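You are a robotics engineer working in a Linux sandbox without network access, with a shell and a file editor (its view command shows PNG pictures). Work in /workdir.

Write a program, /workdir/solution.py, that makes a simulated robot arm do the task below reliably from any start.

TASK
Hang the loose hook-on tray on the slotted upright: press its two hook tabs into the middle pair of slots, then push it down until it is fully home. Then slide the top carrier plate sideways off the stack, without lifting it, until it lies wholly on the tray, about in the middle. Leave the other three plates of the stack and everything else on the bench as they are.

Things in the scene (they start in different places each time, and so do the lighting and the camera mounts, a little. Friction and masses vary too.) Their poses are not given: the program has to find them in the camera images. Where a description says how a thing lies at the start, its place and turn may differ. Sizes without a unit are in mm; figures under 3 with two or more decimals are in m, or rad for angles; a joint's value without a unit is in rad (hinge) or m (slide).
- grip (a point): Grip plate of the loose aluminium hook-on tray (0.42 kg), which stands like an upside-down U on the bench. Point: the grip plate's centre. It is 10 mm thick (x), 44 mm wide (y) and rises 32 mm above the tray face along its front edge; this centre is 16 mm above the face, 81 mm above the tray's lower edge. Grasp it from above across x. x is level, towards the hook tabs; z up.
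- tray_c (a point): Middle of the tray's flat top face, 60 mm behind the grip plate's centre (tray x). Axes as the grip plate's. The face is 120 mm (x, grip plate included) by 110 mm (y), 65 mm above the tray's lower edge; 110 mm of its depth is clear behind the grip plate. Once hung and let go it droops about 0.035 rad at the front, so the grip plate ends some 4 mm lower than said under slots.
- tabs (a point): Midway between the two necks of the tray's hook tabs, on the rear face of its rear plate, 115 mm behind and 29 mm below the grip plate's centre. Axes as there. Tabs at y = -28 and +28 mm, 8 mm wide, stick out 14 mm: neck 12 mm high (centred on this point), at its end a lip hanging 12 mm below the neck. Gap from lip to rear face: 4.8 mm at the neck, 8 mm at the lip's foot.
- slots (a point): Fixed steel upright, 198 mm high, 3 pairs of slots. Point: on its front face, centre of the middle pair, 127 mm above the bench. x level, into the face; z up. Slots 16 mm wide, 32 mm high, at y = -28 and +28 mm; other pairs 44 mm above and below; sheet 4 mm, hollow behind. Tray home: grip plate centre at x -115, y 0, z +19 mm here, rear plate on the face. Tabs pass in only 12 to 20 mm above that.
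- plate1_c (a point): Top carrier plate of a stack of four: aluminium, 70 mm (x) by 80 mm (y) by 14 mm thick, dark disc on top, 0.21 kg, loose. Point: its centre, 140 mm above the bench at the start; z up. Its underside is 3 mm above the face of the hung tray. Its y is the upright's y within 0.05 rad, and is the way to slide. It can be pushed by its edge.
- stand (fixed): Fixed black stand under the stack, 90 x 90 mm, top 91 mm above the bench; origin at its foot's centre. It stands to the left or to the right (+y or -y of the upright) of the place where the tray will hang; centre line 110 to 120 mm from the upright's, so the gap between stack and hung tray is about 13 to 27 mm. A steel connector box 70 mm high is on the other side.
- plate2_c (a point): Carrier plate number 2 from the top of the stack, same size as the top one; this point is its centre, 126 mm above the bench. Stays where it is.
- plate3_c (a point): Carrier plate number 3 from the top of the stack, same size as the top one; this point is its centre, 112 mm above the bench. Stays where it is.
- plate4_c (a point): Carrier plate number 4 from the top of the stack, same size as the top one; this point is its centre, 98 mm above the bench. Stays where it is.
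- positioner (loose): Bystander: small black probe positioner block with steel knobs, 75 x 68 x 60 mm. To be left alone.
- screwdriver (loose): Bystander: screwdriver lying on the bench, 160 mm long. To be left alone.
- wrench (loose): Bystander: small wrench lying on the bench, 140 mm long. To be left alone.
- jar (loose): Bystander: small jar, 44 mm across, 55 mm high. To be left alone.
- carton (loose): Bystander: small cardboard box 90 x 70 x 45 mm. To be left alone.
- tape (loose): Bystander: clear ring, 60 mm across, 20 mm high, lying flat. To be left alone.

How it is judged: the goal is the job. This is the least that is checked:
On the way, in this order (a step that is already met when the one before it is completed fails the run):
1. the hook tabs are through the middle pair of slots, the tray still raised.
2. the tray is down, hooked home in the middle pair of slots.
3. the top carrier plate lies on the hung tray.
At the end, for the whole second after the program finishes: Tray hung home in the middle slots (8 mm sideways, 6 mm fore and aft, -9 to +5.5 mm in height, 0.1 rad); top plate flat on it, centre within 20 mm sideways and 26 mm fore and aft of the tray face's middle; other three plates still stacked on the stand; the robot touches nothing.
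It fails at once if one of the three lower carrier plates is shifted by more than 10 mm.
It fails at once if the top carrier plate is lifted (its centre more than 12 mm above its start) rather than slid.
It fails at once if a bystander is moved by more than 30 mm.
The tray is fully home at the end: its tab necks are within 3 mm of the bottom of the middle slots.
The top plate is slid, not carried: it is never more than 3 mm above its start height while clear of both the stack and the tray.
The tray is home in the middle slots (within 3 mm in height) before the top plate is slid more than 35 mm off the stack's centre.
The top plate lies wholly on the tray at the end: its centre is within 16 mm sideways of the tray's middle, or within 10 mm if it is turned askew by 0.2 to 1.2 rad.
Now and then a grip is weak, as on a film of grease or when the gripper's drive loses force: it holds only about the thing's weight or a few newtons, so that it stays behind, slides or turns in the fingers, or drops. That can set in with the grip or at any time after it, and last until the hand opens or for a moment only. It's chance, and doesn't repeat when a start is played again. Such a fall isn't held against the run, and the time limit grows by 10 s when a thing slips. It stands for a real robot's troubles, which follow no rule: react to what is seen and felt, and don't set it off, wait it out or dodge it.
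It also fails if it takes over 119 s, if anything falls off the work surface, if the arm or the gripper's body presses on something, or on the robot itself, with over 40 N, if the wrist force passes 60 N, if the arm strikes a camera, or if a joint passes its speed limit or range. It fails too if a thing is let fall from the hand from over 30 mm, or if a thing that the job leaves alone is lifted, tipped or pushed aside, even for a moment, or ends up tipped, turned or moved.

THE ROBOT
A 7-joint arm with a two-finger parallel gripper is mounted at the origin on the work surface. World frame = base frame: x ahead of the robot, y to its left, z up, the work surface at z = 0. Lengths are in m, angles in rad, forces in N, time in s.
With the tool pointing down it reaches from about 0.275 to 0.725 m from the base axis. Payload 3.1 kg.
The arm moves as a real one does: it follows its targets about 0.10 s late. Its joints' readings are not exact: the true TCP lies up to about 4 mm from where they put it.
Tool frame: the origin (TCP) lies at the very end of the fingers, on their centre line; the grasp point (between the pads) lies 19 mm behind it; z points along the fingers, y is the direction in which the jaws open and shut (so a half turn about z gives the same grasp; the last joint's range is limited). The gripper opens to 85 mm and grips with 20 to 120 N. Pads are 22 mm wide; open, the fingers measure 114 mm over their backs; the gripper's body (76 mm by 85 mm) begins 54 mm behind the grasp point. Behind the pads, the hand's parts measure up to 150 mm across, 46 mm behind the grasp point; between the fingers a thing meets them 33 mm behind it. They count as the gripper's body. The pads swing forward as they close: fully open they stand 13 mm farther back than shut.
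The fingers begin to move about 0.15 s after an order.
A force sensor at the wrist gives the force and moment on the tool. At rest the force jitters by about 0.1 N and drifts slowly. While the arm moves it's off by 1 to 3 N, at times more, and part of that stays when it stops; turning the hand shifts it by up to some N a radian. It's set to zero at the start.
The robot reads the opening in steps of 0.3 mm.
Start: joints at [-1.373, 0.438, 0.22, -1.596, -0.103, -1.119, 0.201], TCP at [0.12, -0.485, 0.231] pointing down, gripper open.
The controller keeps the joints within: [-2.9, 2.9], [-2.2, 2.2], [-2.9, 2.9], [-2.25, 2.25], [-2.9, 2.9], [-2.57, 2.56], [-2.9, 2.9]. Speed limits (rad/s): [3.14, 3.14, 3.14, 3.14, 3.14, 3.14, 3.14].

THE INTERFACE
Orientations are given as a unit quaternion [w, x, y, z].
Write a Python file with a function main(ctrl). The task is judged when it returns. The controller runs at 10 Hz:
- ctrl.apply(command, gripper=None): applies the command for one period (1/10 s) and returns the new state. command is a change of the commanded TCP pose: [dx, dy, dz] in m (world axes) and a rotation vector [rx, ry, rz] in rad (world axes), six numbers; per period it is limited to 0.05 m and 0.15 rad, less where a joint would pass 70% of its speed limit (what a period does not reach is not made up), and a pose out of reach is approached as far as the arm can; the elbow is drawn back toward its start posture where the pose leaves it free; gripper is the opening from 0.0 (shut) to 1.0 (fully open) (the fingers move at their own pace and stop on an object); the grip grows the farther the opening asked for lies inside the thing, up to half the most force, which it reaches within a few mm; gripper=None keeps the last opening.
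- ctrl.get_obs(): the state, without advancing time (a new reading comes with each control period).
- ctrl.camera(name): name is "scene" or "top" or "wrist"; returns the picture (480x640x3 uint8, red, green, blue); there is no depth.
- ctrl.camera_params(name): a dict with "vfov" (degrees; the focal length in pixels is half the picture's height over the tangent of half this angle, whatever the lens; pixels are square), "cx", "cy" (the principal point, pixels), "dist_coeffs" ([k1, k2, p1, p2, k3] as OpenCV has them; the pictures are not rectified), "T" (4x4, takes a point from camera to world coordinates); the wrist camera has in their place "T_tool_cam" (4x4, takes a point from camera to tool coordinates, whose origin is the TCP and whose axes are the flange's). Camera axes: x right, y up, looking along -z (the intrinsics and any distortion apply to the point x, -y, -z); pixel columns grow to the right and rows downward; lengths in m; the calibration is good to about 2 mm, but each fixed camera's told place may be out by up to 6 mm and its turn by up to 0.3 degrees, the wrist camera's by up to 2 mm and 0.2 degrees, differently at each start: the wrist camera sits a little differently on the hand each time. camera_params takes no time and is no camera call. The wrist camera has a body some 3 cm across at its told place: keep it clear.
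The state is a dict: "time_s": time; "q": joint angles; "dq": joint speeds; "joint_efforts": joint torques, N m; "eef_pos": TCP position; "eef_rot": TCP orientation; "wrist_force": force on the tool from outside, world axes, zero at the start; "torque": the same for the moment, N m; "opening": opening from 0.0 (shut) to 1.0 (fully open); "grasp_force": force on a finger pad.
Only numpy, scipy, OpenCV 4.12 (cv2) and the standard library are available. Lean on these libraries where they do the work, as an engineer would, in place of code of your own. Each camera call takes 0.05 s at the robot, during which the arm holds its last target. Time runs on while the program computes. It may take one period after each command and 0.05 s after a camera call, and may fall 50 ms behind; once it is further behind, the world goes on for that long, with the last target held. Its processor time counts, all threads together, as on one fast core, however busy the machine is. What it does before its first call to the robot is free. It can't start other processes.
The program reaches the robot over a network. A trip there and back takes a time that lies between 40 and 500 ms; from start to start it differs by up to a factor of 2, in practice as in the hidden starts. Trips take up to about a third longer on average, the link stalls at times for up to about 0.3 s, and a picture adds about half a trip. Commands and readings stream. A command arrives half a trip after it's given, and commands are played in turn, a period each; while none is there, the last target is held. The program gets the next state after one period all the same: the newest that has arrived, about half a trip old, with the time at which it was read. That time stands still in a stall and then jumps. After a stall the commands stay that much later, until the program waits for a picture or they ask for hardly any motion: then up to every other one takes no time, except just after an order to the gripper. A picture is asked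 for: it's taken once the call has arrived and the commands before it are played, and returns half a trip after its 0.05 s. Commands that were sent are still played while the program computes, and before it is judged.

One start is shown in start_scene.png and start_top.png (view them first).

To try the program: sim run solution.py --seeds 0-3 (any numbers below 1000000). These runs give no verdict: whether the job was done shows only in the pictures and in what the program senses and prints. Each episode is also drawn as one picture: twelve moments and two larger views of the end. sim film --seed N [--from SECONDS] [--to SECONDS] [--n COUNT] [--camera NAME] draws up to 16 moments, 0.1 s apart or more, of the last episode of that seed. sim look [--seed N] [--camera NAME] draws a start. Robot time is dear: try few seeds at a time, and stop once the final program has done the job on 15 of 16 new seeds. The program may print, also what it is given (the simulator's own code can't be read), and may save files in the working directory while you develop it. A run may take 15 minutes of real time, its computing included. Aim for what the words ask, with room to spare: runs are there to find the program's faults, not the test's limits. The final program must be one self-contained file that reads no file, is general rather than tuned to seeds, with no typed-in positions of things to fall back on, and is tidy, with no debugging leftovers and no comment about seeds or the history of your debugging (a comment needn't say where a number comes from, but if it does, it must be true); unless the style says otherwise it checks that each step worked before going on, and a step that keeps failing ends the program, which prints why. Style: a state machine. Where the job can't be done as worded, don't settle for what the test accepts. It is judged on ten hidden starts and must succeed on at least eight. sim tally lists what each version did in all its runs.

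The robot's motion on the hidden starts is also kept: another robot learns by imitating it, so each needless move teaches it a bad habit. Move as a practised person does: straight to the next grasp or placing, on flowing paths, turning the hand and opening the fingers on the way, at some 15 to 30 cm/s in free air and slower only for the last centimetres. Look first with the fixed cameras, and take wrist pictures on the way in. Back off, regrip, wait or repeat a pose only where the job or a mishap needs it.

View /workdir/start_scene.png

View /workdir/start_top.png

```bash
cd /workdir; ls -la; sim --help; sim run --help; sim look --help; sim film --help; nproc; python3 -c "import scipy,sys;print(scipy.__version__,sys.version)"
```

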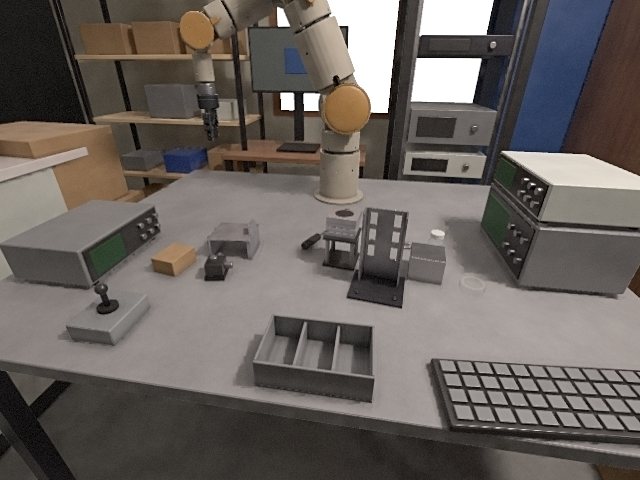

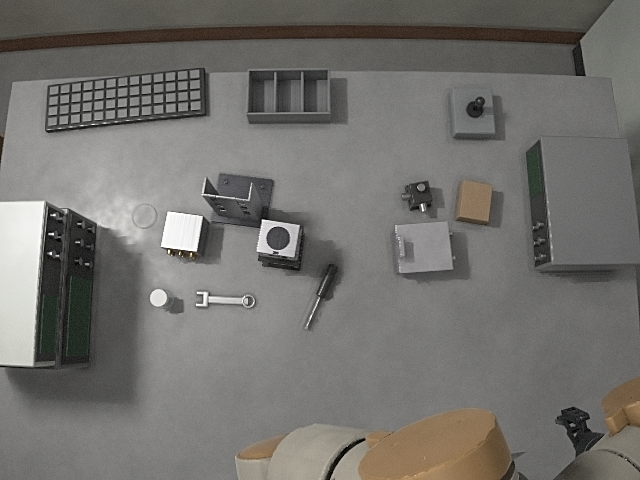

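```text
total 836
drwxr-xr-x  3 agent agent   4096 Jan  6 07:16 .
drwxr-xr-x 23 root  root    4096 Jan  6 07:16 ..
drwxr-xr-x  2 agent agent   4096 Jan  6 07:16 pics
-rw-r--r--  1 agent agent 422268 Jan  1  1970 start_scene.png
-rw-r--r--  1 agent agent 417282 Jan  1  1970 start_top.png
usage: sim [-h] {run,look,film,tally} ...

positional arguments:
  {run,look,film,tally}

options:
  -h, --help            show this help message and exit
usage: sim run [-h] [--seeds SEEDS] [--film] program

positional arguments:
  program

options:
  -h, --help     show this help message and exit
  --seeds SEEDS
  --film
usage: sim look [-h] [--seed SEED] [--camera CAMERA]

options:
  -h, --help       show this help message and exit
  --seed SEED
  --camera CAMERA
usage: sim film [-h] [--seed SEED] [--from START] [--to STOP] [--n N]
                [--camera CAMERA]

options:
  -h, --help       show this help message and exit
  --seed SEED
  --from START
  --to STOP
  --n N
  --camera CAMERA
4
1.16.1 3.13.15 (main, Aug  5 2026, 12:25:43) [GCC 15.3.0]
```

```bash
cd /workdir; for s in 0 1 2; do sim look --seed $s --camera top; done; sim look --seed 0 --camera wrist; sim look --seed 1; ls -la pics; sim tally
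```

```text
picture: /workdir/pics/look_1.png
picture: /workdir/pics/look_2.png
picture: /workdir/pics/look_3.png
picture: /workdir/pics/look_4.png
picture: /workdir/pics/look_5.png
total 2032
drwxr-xr-x 2 agent agent   4096 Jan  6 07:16 .
drwxr-xr-x 3 agent agent   4096 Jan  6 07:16 ..
-rw-r--r-- 1 agent agent 417069 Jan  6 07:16 look_1.png
-rw-r--r-- 1 agent agent 409094 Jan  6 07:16 look_2.png
-rw-r--r-- 1 agent agent 414541 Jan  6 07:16 look_3.png
-rw-r--r-- 1 agent agent 394537 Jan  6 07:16 look_4.png
-rw-r--r-- 1 agent agent 429448 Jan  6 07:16 look_5.png
no runs yet
```

```bash
cd /workdir; mkdir -p data; cat > cap.py <<'E'
import numpy as np, cv2, pickle, os, glob
def main(ctrl):
    n=len(glob.glob('/workdir/data/s*.pkl'))
    d={'obs':ctrl.get_obs()}
    for c in ('top','scene','wrist'):
        d[c]=ctrl.camera(c); d[c+'_p']=ctrl.camera_params(c)
        print(c,d[c+'_p'], ctrl.get_obs()['time_s'])
    print(d['obs'])
    pickle.dump(d,open('/workdir/data/s%03d.pkl'%n,'wb'))
E
sim run cap.py --seeds 0-0; ls data
```

View /workdir/pics/look_1.png

View /workdir/pics/look_2.png

View /workdir/pics/look_3.png

View /workdir/pics/look_4.png

```text
seed 0: ran (2.91 s)
  peaks (forces smoothed over 0.04 s; joint_speed as a share of its limit): {'wrist_N': 0.22, 'joint_speed': 0.0}
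  printed:
    top {'vfov': 47.714764982545965, 'cx': 315.20844836470314, 'cy': 237.4612990834243, 'dist_coeffs': array([-0.14651016,  0.        ,  0.        ,  0.        ,  0.        ]), 'T': array([[-0.00729393,  0.98266509, -0.1852461 ,  0.33376313],
           [-0.99997193, -0.00685012,  0.00303568, -0.01570005],
           [ 0.0017141 ,  0.18526305,  0.98268747,  1.22795559],
           [ 0.        ,  0.        ,  0.        ,  1.        ]])} 0.3833
    scene {'vfov': 73.7111321321352, 'cx': 317.63189972185205, 'cy': 234.13135681448432, 'dist_coeffs': array([-0.00958453,  0.        ,  0.        ,  0.        ,  0.        ]), 'T': array([[-0.16468575, -0.43961578,  0.88295898,  1.30687465],
           [ 0.98631817, -0.08013357,  0.14406622,  0.12196847],
           [ 0.00742087,  0.89460414,  0.44679789,  0.49083299],
           [ 0.        ,  0.        ,  0.        ,  1.        ]])} 0.925
    wrist {'vfov': 69.43375698899601, 'cx': 316.66553468770434, 'cy': 238.0545689717225, 'dist_coeffs': array([-0.04263714,  0.        ,  0.        ,  0.        ,  0.        ]), 'T_tool_cam': array([[ 4.46086371e-04,  9.64202297e-01,  2.65167364e-01,
             6.62973557e-02],
           [ 9.99999560e-01, -6.48886901e-04,  6.77202742e-04,
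            -1.43852613e-02],
           [ 8.25024069e-04,  2.65166945e-01, -9.64202163e-01,
            -1.42952581e-01],
           [ 0.00000000e+00,  0.00000000e+00,  0.00000000e+00,
             1.00000000e+00]])} 1.4333
    {'time_s': 0.0, 'q': array([-1.37262063,  0.43796769,  0.22058992, -1.60164812, -0.10169579,
           -1.11936428,  0.20130139]), 'dq': array([-0.00419643, -0.00113241, -0.00372286,  0.00010832, -0.00089235,
            0.00054203,  0.00022319]), 'joint_efforts': array([-8.48760603e-03, -8.77823082e+01, -3.29337966e+00,  2.08865197e+01,
           -1.85818808e+00, -1.22600788e-01,  8.78689582e-03]), 'eef_pos': array([ 0.11954522, -0.48242743,  0.22938971]), 'eef_rot': array([-0.00208764,  0.78748703, -0.61632355, -0.00225891]), 'wrist_force': array([0., 0., 0.]), 'torque': array([-0.00322644, -0.00208698, -0.00485308]), 'grasp_force': 0.0, 'opening': 1.0012177985948476}
1 run
s000.pkl
```

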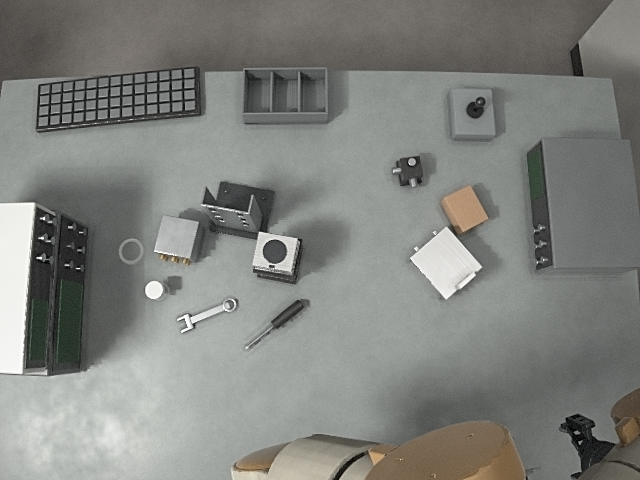

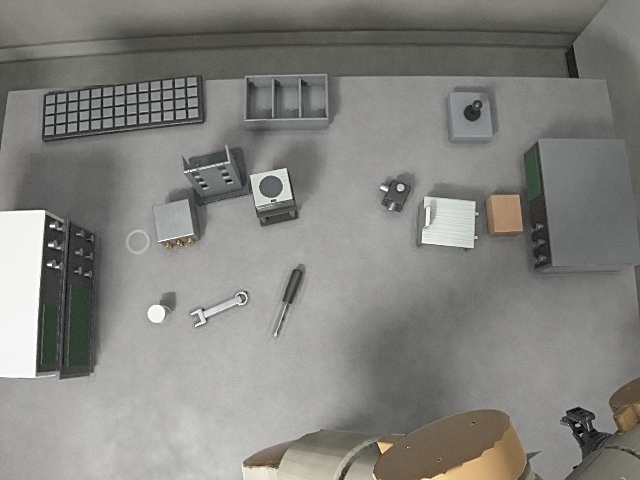

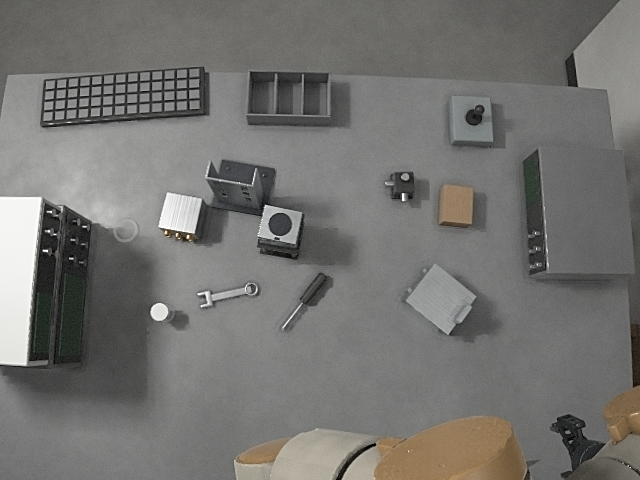

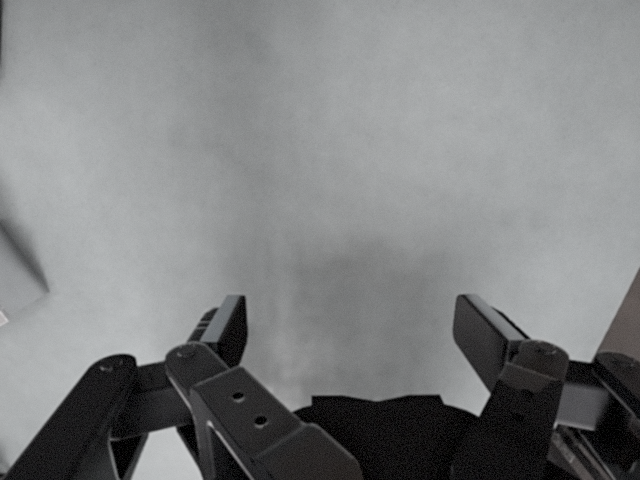

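```bash
cd /workdir; sed -i 's/        print(c,.*//; s/    print(d.*//' cap.py; sim run cap.py --seeds 1-11 | grep -c ran; cat > mont.py <<'E'
import pickle,cv2,numpy as np,glob
fs=sorted(glob.glob('data/s*.pkl'))
T=[];S=[]
for f in fs:
    d=pickle.load(open(f,'rb'))
    T.append(cv2.resize(d['top'][120:370,100:560,::-1],None,fx=1.3,fy=1.3))
    S.append(cv2.resize(d['scene'][160:350,110:530,::-1],None,fx=1.45,fy=1.45))
    print(d['top_p']['T'][:3,3].round(3),d['scene_p']['T'][:3,3].round(3),d['wrist_p']['T_tool_cam'][:3,3].round(4),d['obs']['eef_pos'].round(3),d['top_p']['vfov'],d['wrist_p']['vfov'])
for n,L in(('T',T),('S',S)):
    cv2.imwrite(f'pics/m{n}.png',np.vstack([np.hstack(L[i:i+3]) for i in range(0,12,3)]))
E
python3 mont.py
```

View /workdir/pics/mT.png

View /workdir/pics/mS.png

```text
11
[ 0.334 -0.016  1.228] [1.307 0.122 0.491] [ 0.0663 -0.0144 -0.143 ] [ 0.12  -0.482  0.229] 47.714764982545965 69.43375698899601
[ 0.341 -0.005  1.255] [1.325 0.113 0.478] [ 0.0663 -0.0144 -0.143 ] [ 0.12  -0.482  0.229] 47.714764982545965 69.43375698899601
[0.348 0.003 1.245] [1.34  0.121 0.451] [ 0.0663 -0.0144 -0.143 ] [ 0.12  -0.482  0.229] 47.714764982545965 69.43375698899601
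[ 0.323 -0.013  1.26 ] [1.302 0.138 0.476] [ 0.0663 -0.0144 -0.143 ] [ 0.12  -0.482  0.229] 47.714764982545965 69.43375698899601
Traceback (most recent call last):
  File "/workdir/mont.py", line 10, in <module>
    cv2.imwrite(f'pics/m{n}.png',np.vstack([np.hstack(L[i:i+3]) for i in range(0,12,3)]))
                                            ~~~~~~~~~^^^^^^^^^^
ValueError: need at least one array to concatenate
```

```text
The path /workdir/pics/mT.png does not exist. Please provide a valid path.
```

```text
The path /workdir/pics/mS.png does not exist. Please provide a valid path.
```

```bash
cd /workdir; rm data/*; cat > cap.py <<'E'
import numpy as np, pickle, hashlib
def main(ctrl):
    d={'obs':ctrl.get_obs()}
    for c in ('top','scene'):
        d[c]=ctrl.camera(c); d[c+'_p']=ctrl.camera_params(c)
    d['wrist_p']=ctrl.camera_params('wrist')
    h=hashlib.md5(d['top_p']['T'].tobytes()).hexdigest()[:6]
    print('ID',h)
    pickle.dump(d,open('/workdir/data/h%s.pkl'%h,'wb'))
E
cat > ren.py <<'E'
import sys,re,os
s=None
for l in sys.stdin:
    m=re.match(r'seed (\d+)',l)
    if m: s=int(m[1])
    m=re.search(r'ID (\w+)',l)
    if m: os.rename(f'data/h{m[1]}.pkl',f'data/s{s:03d}.pkl')
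E
sim run cap.py --seeds 0-11 | python3 ren.py; python3 mont.py
```

View /workdir/pics/mT.png

View /workdir/pics/mS.png

```text
[ 0.334 -0.016  1.228] [1.307 0.122 0.491] [ 0.0663 -0.0144 -0.143 ] [ 0.12  -0.482  0.229] 47.714764982545965 69.43375698899601
[ 0.316 -0.005  1.249] [1.31  0.101 0.452] [ 0.0663 -0.0144 -0.143 ] [ 0.12  -0.482  0.229] 47.714764982545965 69.43375698899601
[0.328 0.012 1.254] [1.326 0.128 0.477] [ 0.0663 -0.0144 -0.143 ] [ 0.12  -0.482  0.229] 47.714764982545965 69.43375698899601
[ 0.341 -0.005  1.255] [1.325 0.113 0.478] [ 0.0663 -0.0144 -0.143 ] [ 0.12  -0.482  0.229] 47.714764982545965 69.43375698899601
[ 0.317 -0.018  1.252] [1.323 0.138 0.478] [ 0.0663 -0.0144 -0.143 ] [ 0.12  -0.482  0.229] 47.714764982545965 69.43375698899601
[0.326 0.007 1.24 ] [1.313 0.11  0.477] [ 0.0663 -0.0144 -0.143 ] [ 0.12  -0.482  0.229] 47.714764982545965 69.43375698899601
[ 0.353 -0.019  1.242] [1.309 0.116 0.483] [ 0.0663 -0.0144 -0.143 ] [ 0.12  -0.482  0.229] 47.714764982545965 69.43375698899601
[ 0.313 -0.015  1.233] [1.301 0.105 0.452] [ 0.0663 -0.0144 -0.143 ] [ 0.12  -0.482  0.229] 47.714764982545965 69.43375698899601
[0.348 0.003 1.245] [1.34  0.121 0.451] [ 0.0663 -0.0144 -0.143 ] [ 0.12  -0.482  0.229] 47.714764982545965 69.43375698899601
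[ 0.327 -0.006  1.254] [1.314 0.129 0.464] [ 0.0663 -0.0144 -0.143 ] [ 0.12  -0.482  0.229] 47.714764982545965 69.43375698899601
[ 0.353 -0.015  1.259] [1.31  0.127 0.475] [ 0.0663 -0.0144 -0.143 ] [ 0.12  -0.482  0.229] 47.714764982545965 69.43375698899601
[ 0.323 -0.013  1.26 ] [1.302 0.138 0.476] [ 0.0663 -0.0144 -0.143 ] [ 0.12  -0.482  0.229] 47.714764982545965 69.43375698899601
```

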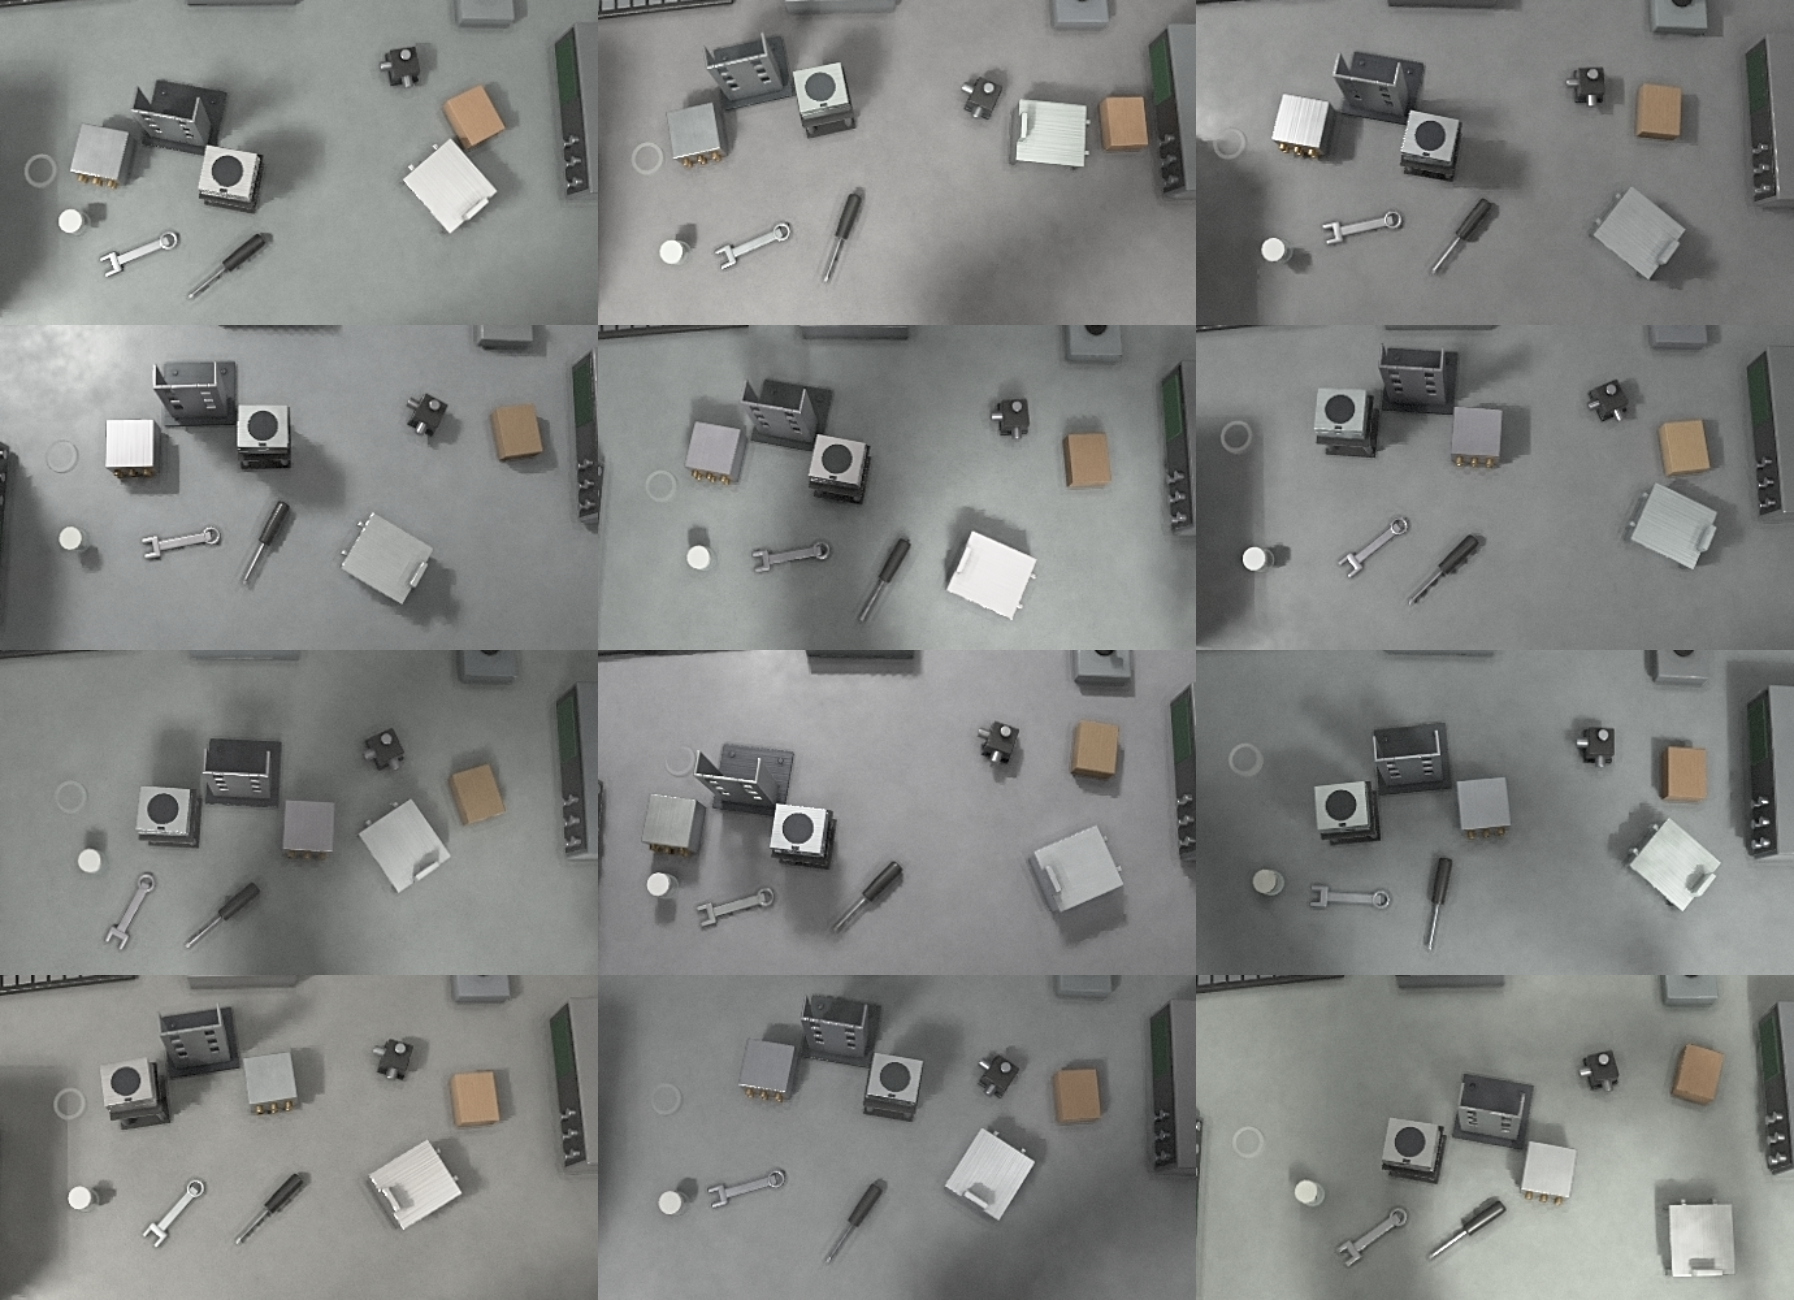

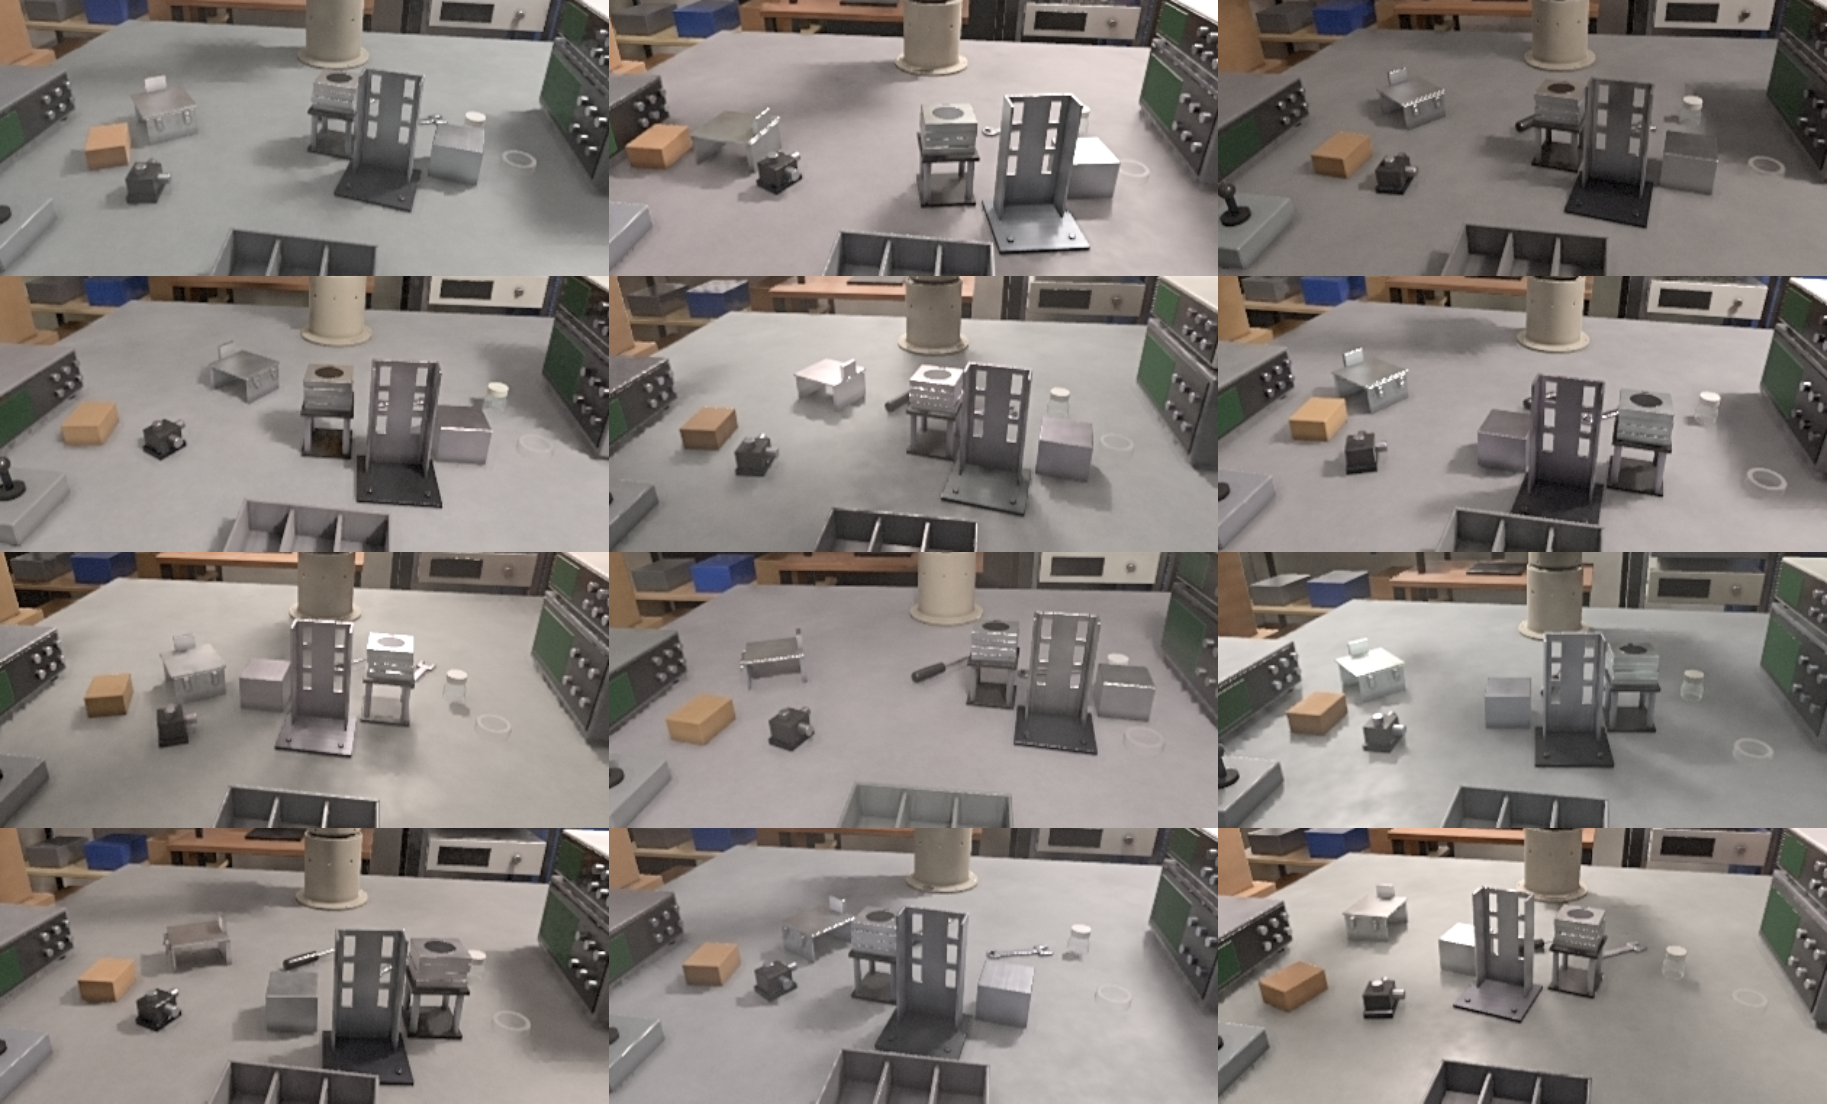

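```bash
cd /workdir; cat > lib0.py <<'E'
import numpy as np, cv2, pickle
from scipy.spatial.transform import Rotation as Rot
class Cam:
    def __init__(s,p,T):
        s.f=240/np.tan(np.radians(p['vfov'])/2); s.c=np.array([p['cx'],p['cy']]); s.k=p['dist_coeffs']
        s.R=T[:3,:3]@np.diag([1,-1,-1]); s.t=T[:3,3]
        s.K=np.array([[s.f,0,s.c[0]],[0,s.f,s.c[1]],[0,0,1]])
    def proj(s,P):
        q=(P-s.t)@s.R; u=q[...,:2]/q[...,2:]; r=(u*u).sum(-1,keepdims=True)
        return u*(1+s.k[0]*r)*s.f+s.c
    def ray(s,uv):
        u=cv2.undistortPoints(np.array(uv,float).reshape(-1,1,2),s.K,s.k).reshape(-1,2)
        return np.c_[u,np.ones(len(u))]@s.R.T
    def back(s,uv,z):
        d=s.ray(uv); return s.t+d*((z-s.t[2])/d[:,2:])
def ortho(img,cam,z,x0,x1,y0,y1,res):
    X,Y=np.meshgrid(np.arange(x1,x0,-res),np.arange(y1,y0,-res),indexing='ij')
    uv=cam.proj(np.stack([X,Y,0*X+z],-1)).astype(np.float32)
    return cv2.remap(img,uv[...,0],uv[...,1],cv2.INTER_CUBIC)
def toolT(o):
    T=np.eye(4);T[:3,:3]=Rot.from_quat(o['eef_rot'],scalar_first=True).as_matrix();T[:3,3]=o['eef_pos'];return T
E
python3 -c "
from lib0 import *
d=pickle.load(open('data/s000.pkl','rb'));c=Cam(d['top_p'],d['top_p']['T'])
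print(c.back([[410,258],[447,227],[483,266],[446,299]],.065),c.back([[275,251]],.147),c.back([[203,203],[247,212]],.198))
"
```

```text
[[ 0.506072   -0.2252374   0.065     ]
 [ 0.57448011 -0.31061917  0.065     ]
 [ 0.48674809 -0.3867434   0.065     ]
 [ 0.41586087 -0.30060363  0.065     ]] [[0.5102838  0.06234379 0.147     ]] [[0.59846709 0.20142142 0.198     ]
 [0.57945862 0.11398239 0.198     ]]
```

```bash
cd /workdir; cat > ex1.py <<'E'
import sys; sys.path.insert(0,'/workdir')
import numpy as np, pickle
from scipy.spatial.transform import Rotation as Rot
def down(psi): return Rot.from_matrix(np.array([[np.cos(psi),np.sin(psi),0],[np.sin(psi),-np.cos(psi),0],[0,0,-1]]))
def main(ctrl):
    o=ctrl.get_obs(); S={'p':np.array([0.12,-0.485,0.231]),'R':Rot.from_quat(o['eef_rot'],scalar_first=True)}
    log=[];shots=[]
    def go(p,psi,T,g=None):
        n=int(T*10);p0=S['p'];R0=S['R'];rv=(down(psi)*R0.inv()).as_rotvec();s0=0
        for i in range(1,n+1):
            s=(1-np.cos(np.pi*i/n))/2
            o=ctrl.apply(np.r_[(np.array(p)-p0),rv]*(s-s0),g);s0=s;log.append((p0+(np.array(p)-p0)*s,o))
        S['p']=np.array(p);S['R']=down(psi)
    def shot():
        for i in range(2): log.append((S['p'],ctrl.apply(np.zeros(6))))
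        im=ctrl.camera('wrist');o=ctrl.get_obs();shots.append((im,o))
        print(o['time_s'],(o['eef_pos']-S['p']).round(4),(Rot.from_quat(o['eef_rot'],scalar_first=True)*S['R'].inv()).as_rotvec().round(4),o['q'].round(2),o['wrist_force'].round(1),o['torque'].round(2),o['opening'],o['grasp_force'])
    h=np.pi/2
    go([.454,-.342,.19],.71-h,2);shot()
    go([.454,-.342,.13],.71-h,1,.5);shot()
    go([.40,.19,.25],-.2-h,3);shot()
    go([.40,.19,.16],-.2-h,1);shot()
    go([.42,.08,.22],-.2,1.8);shot()
    go([.40,.19,.2],-.2+h,2);shot()
    pickle.dump((shots,log,ctrl.camera_params('wrist')),open('/workdir/data/ex1.pkl','wb'))
E
sim run ex1.py --seeds 0; python3 -c "
from lib0 import *
s,l,p=pickle.load(open('data/ex1.pkl','rb'))
I=[x[0][...,::-1] for x in s]
cv2.imwrite('pics/a.png',np.vstack([np.hstack(I[:3]),np.hstack(I[3:])]))"
```

View /workdir/pics/a.png

```text
seed 0: ran (16.57 s)
  peaks (forces smoothed over 0.04 s; joint_speed as a share of its limit): {'wrist_N': 1.0, 'joint_speed': 0.5}
  printed:
    2.5917 [-0.0004 -0.0012  0.0006] [-0.0069 -0.0032 -0.0007] [-0.8   0.58  0.39 -1.48 -0.24 -1.12  0.51] [-0.5  0.2 -0.3] [0.01 0.02 0.01] 1.0012177985948476 0.0
    4.3 [-0.0014 -0.0006  0.    ] [-0.0063 -0.001   0.0002] [-0.75  0.67  0.32 -1.53 -0.25 -0.97  0.51] [-0.4  0.1  0.1] [ 0.02  0.02 -0.01] 0.5006088992974238 0.0
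    8.0667 [-0.0005  0.0002  0.0003] [-0.0049  0.0017 -0.0004] [ 0.42  0.3   0.19 -1.74 -0.07 -1.11  2.41] [ 0.1 -0.1  0. ] [ 0.01 -0.01 -0.02] 0.5006088992974238 0.0
    9.8 [-0.0001 -0.0007  0.0004] [-0.0066  0.0011 -0.0011] [ 0.46  0.44  0.15 -1.87 -0.09 -0.85  2.42] [ 0.1 -0.1 -0.2] [-0.    0.01  0.  ] 0.5006088992974238 0.0
    12.3417 [-0.0004 -0.0013 -0.0003] [-0.002  -0.0052 -0.0024] [ 0.08  0.27  0.3  -1.89 -0.1  -0.98  0.63] [-0.9  0.1 -0.2] [0.02 0.05 0.01] 0.5006088992974238 0.0
    15.0833 [ 0.0001 -0.001   0.0006] [ 0.004  -0.0029  0.0007] [ 0.25  0.31  0.41 -1.92 -0.15 -0.94 -0.65] [-1.1 -0.9  0. ] [-0.02  0.05  0.02] 0.5006088992974238 0.0
seed 0 drawn, picture: /workdir/pics/film_25_0.png
1 run
```

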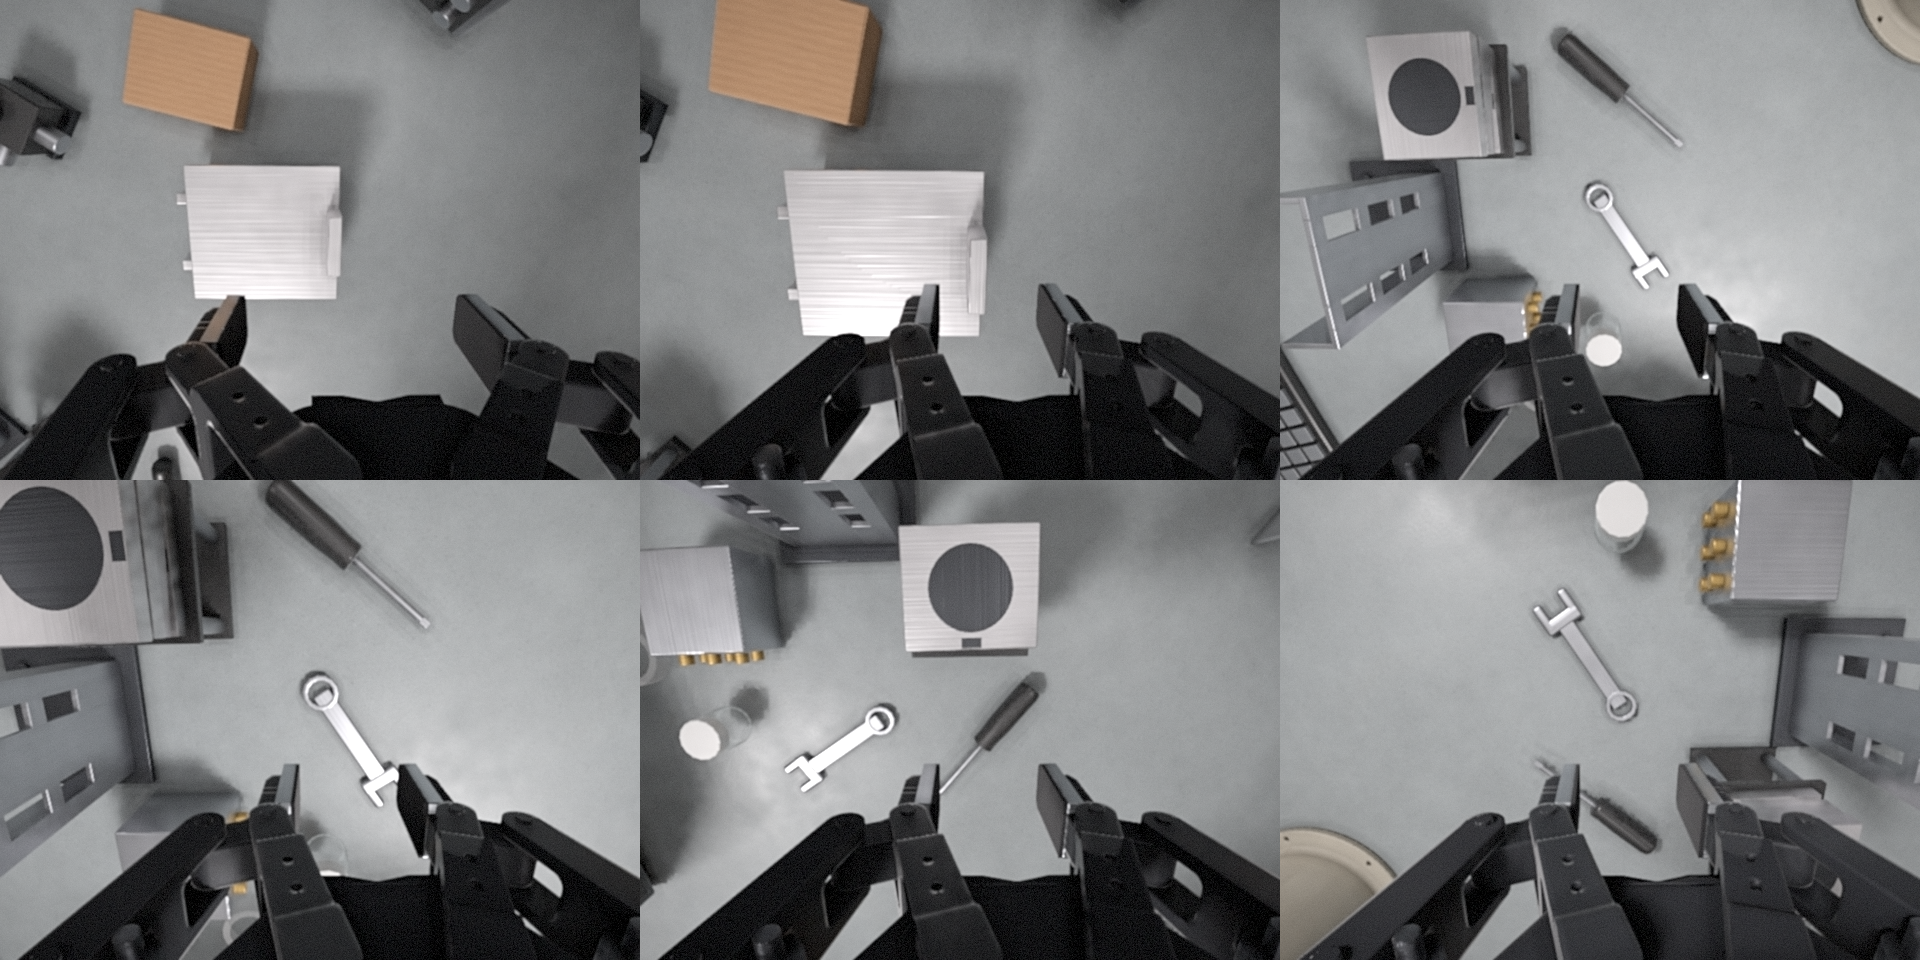

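```bash
cd /workdir; cat > m1.py <<'E'
from lib0 import *
s,l,p=pickle.load(open('data/ex1.pkl','rb'))
cv2.imwrite('pics/a.png',np.hstack([cv2.resize(s[2][0][20:370,0:270,::-1],None,fx=3,fy=3,interpolation=cv2.INTER_CUBIC),cv2.resize(s[5][0][50:400,370:640,::-1],None,fx=3,fy=3,interpolation=cv2.INTER_CUBIC)]))
d=pickle.load(open('data/s001.pkl','rb'));e=pickle.load(open('data/s004.pkl','rb'))
z=lambda a:cv2.resize(a[...,::-1],None,fx=6,fy=6,interpolation=cv2.INTER_CUBIC)
cv2.imwrite('pics/b.png',np.vstack([np.hstack([z(d['scene'][210:345,310:460]),z(d['top'][130:265,150:300])]),np.hstack([z(d['scene'][215:275,130:280]),z(e['scene'][200:260,200:350])])]))
E
python3 m1.py
```

View /workdir/pics/a.png

View /workdir/pics/b.png

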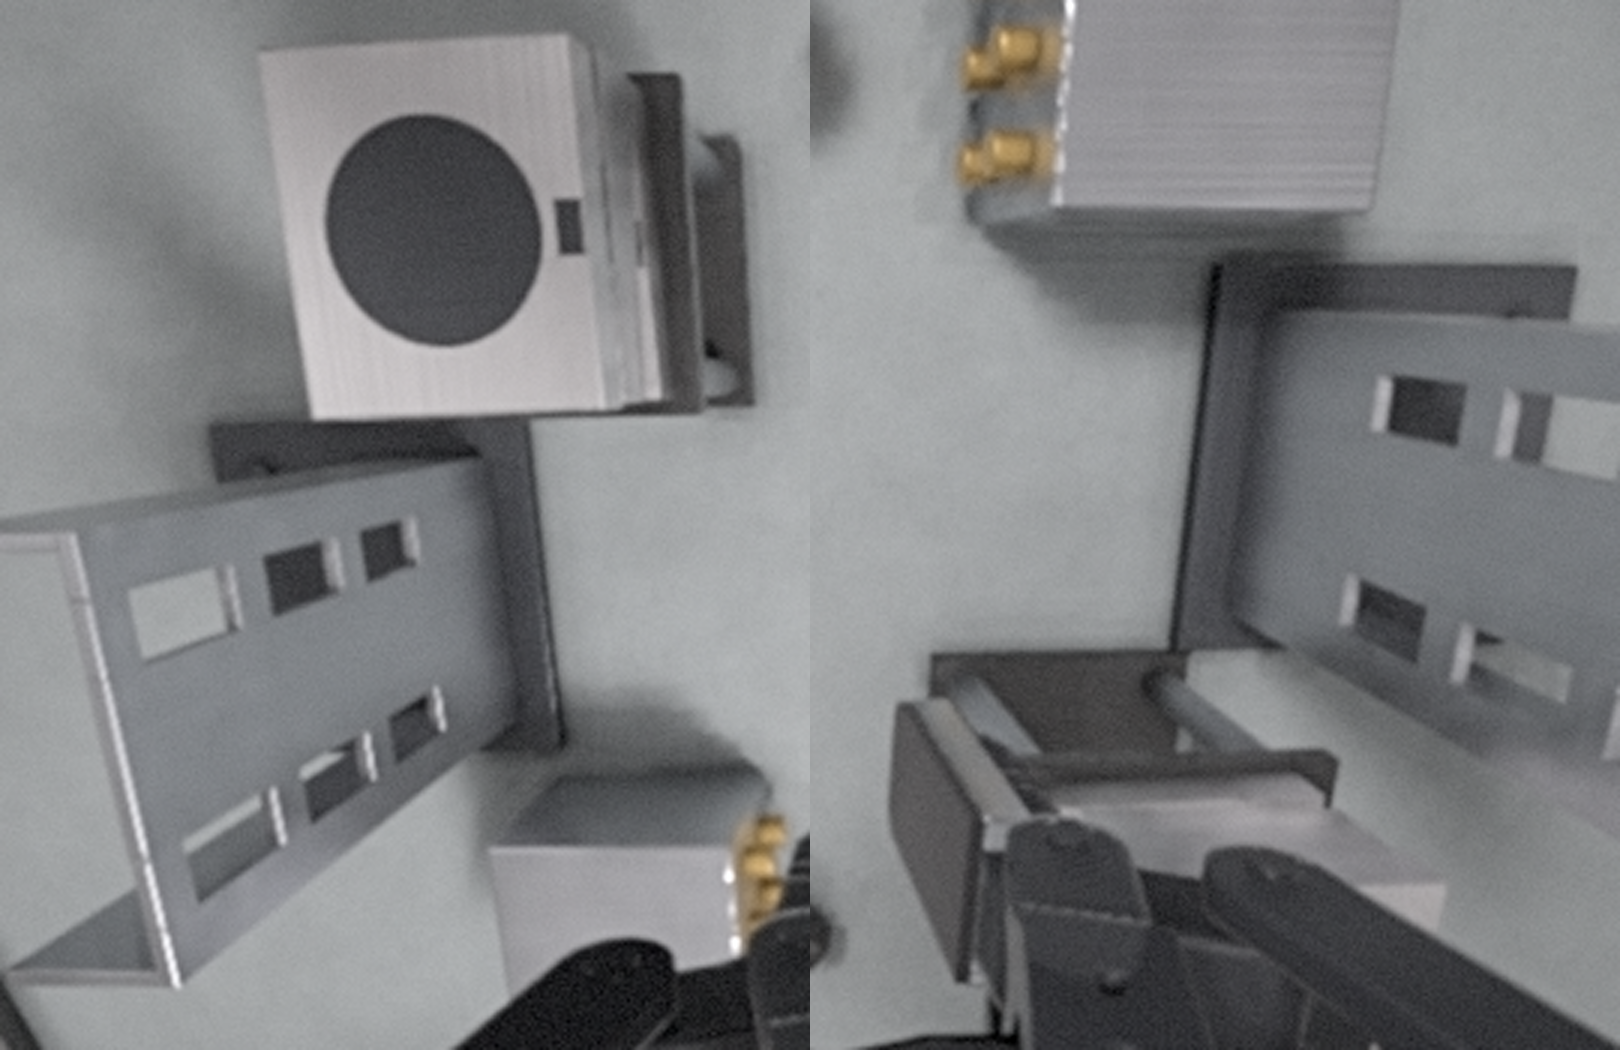

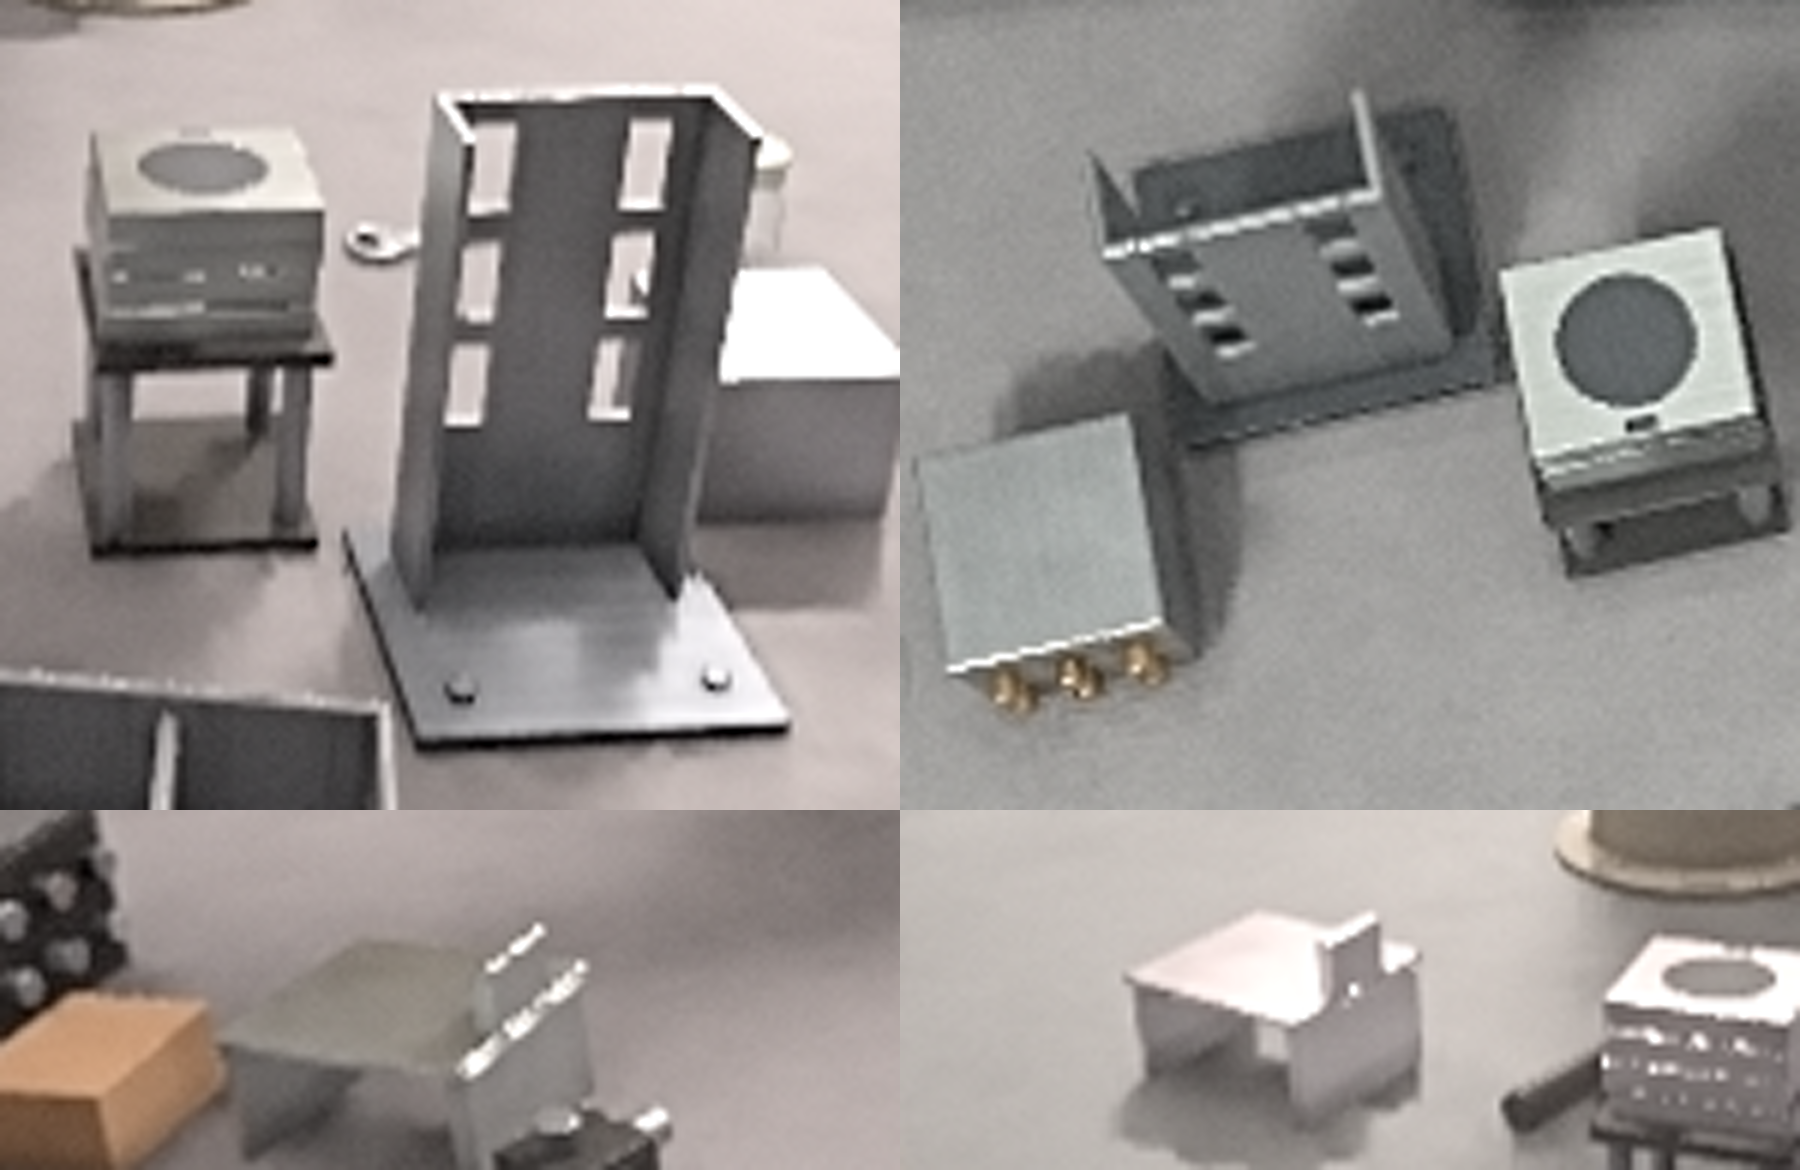

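```bash
cd /workdir; cat > m2.py <<'E'
from lib0 import *
from scipy.optimize import least_squares
np.set_printoptions(suppress=True,precision=4)
s,l,p=pickle.load(open('data/ex1.pkl','rb'))
c=Cam(p,toolT(s[2][1])@p['T_tool_cam'])
f=lambda a:(np.array(a,float)+.5)/3-.5+[0,20]
uv=f([[128,588],[145,661],[241,626],[232,565],[263,556],[275,614],[343,587],[335,537],[360,530],[369,582],[419,563],[414,516],[184,847],[199,901],[286,843],[275,786],[301,770],[313,822],[376,779],[370,732]])
P=[]
for y0,y1,zs in((-36,-20,(171,127,83)),(20,36,(171,127))):
    for z in zs: P+=[[0,y0,z+16],[0,y1,z+16],[0,y1,z-16],[0,y0,z-16]]
P=np.array(P)/1e3
W=lambda x:Rot.from_euler('z',x[3]).apply(P)+x[:3]
r=least_squares(lambda x:(c.proj(W(x))-uv).ravel(),[.545,.168,0,-.2]);x=r.x;print(x,r.fun.std())
R=Rot.from_euler('z',x[3])
def onz(a,z): print(z,(R.inv().apply(c.back(f(a),z+x[2])-x[:3])*1e3).round(1))
onz([[76,533],[181,986],[5,970],[60,549],[157,968]],.198)
for z in(.008,.01): onz([[212,424],[527,422],[560,745],[482,456],[520,722]],z)
onz([[261,52],[568,34],[603,407],[313,418],[325,225],[542,232],[425,114],[445,347],[555,199],[584,254]],.147)
c=Cam(p,toolT(s[0][1])@p['T_tool_cam'])
o=ortho(s[0][0],c,.065,.39,.61,-.41,-.2,.0003);cv2.imwrite('pics/a.png',o[...,::-1])
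E
python3 m2.py
```

```text
[ 0.5815  0.1651  0.0022 -0.1845] 0.7806326113244222
0.198 [[ -0.8 -49.4 198. ]
 [ -0.4  49.6 198. ]
 [ 40.1  46.1 198. ]
 [  3.3 -46.4 198. ]
 [  4.1  45.2 198. ]]
0.008 [[103.  -63.8   8. ]
 [-15.7 -61.4   8. ]
 [-13.9  63.    8. ]
 [  2.5 -49.6   8. ]
 [  0.9  53.3   8. ]]
0.01 [[101.6 -63.9  10. ]
 [-16.5 -61.4  10. ]
 [-14.7  62.3  10. ]
 [  1.6 -49.7  10. ]
 [ -0.   52.6  10. ]]
0.147 [[ -21.2 -146.7  147. ]
 [ -89.3 -147.5  147. ]
 [ -89.8  -69.1  147. ]
 [ -20.9  -68.4  147. ]
 [ -30.4 -110.6  147. ]
 [ -79.6 -107.5  147. ]
 [ -56.2 -132.7  147. ]
 [ -54.5  -83.4  147. ]
 [ -83.2 -114.3  147. ]
 [ -88.6 -102.6  147. ]]
```

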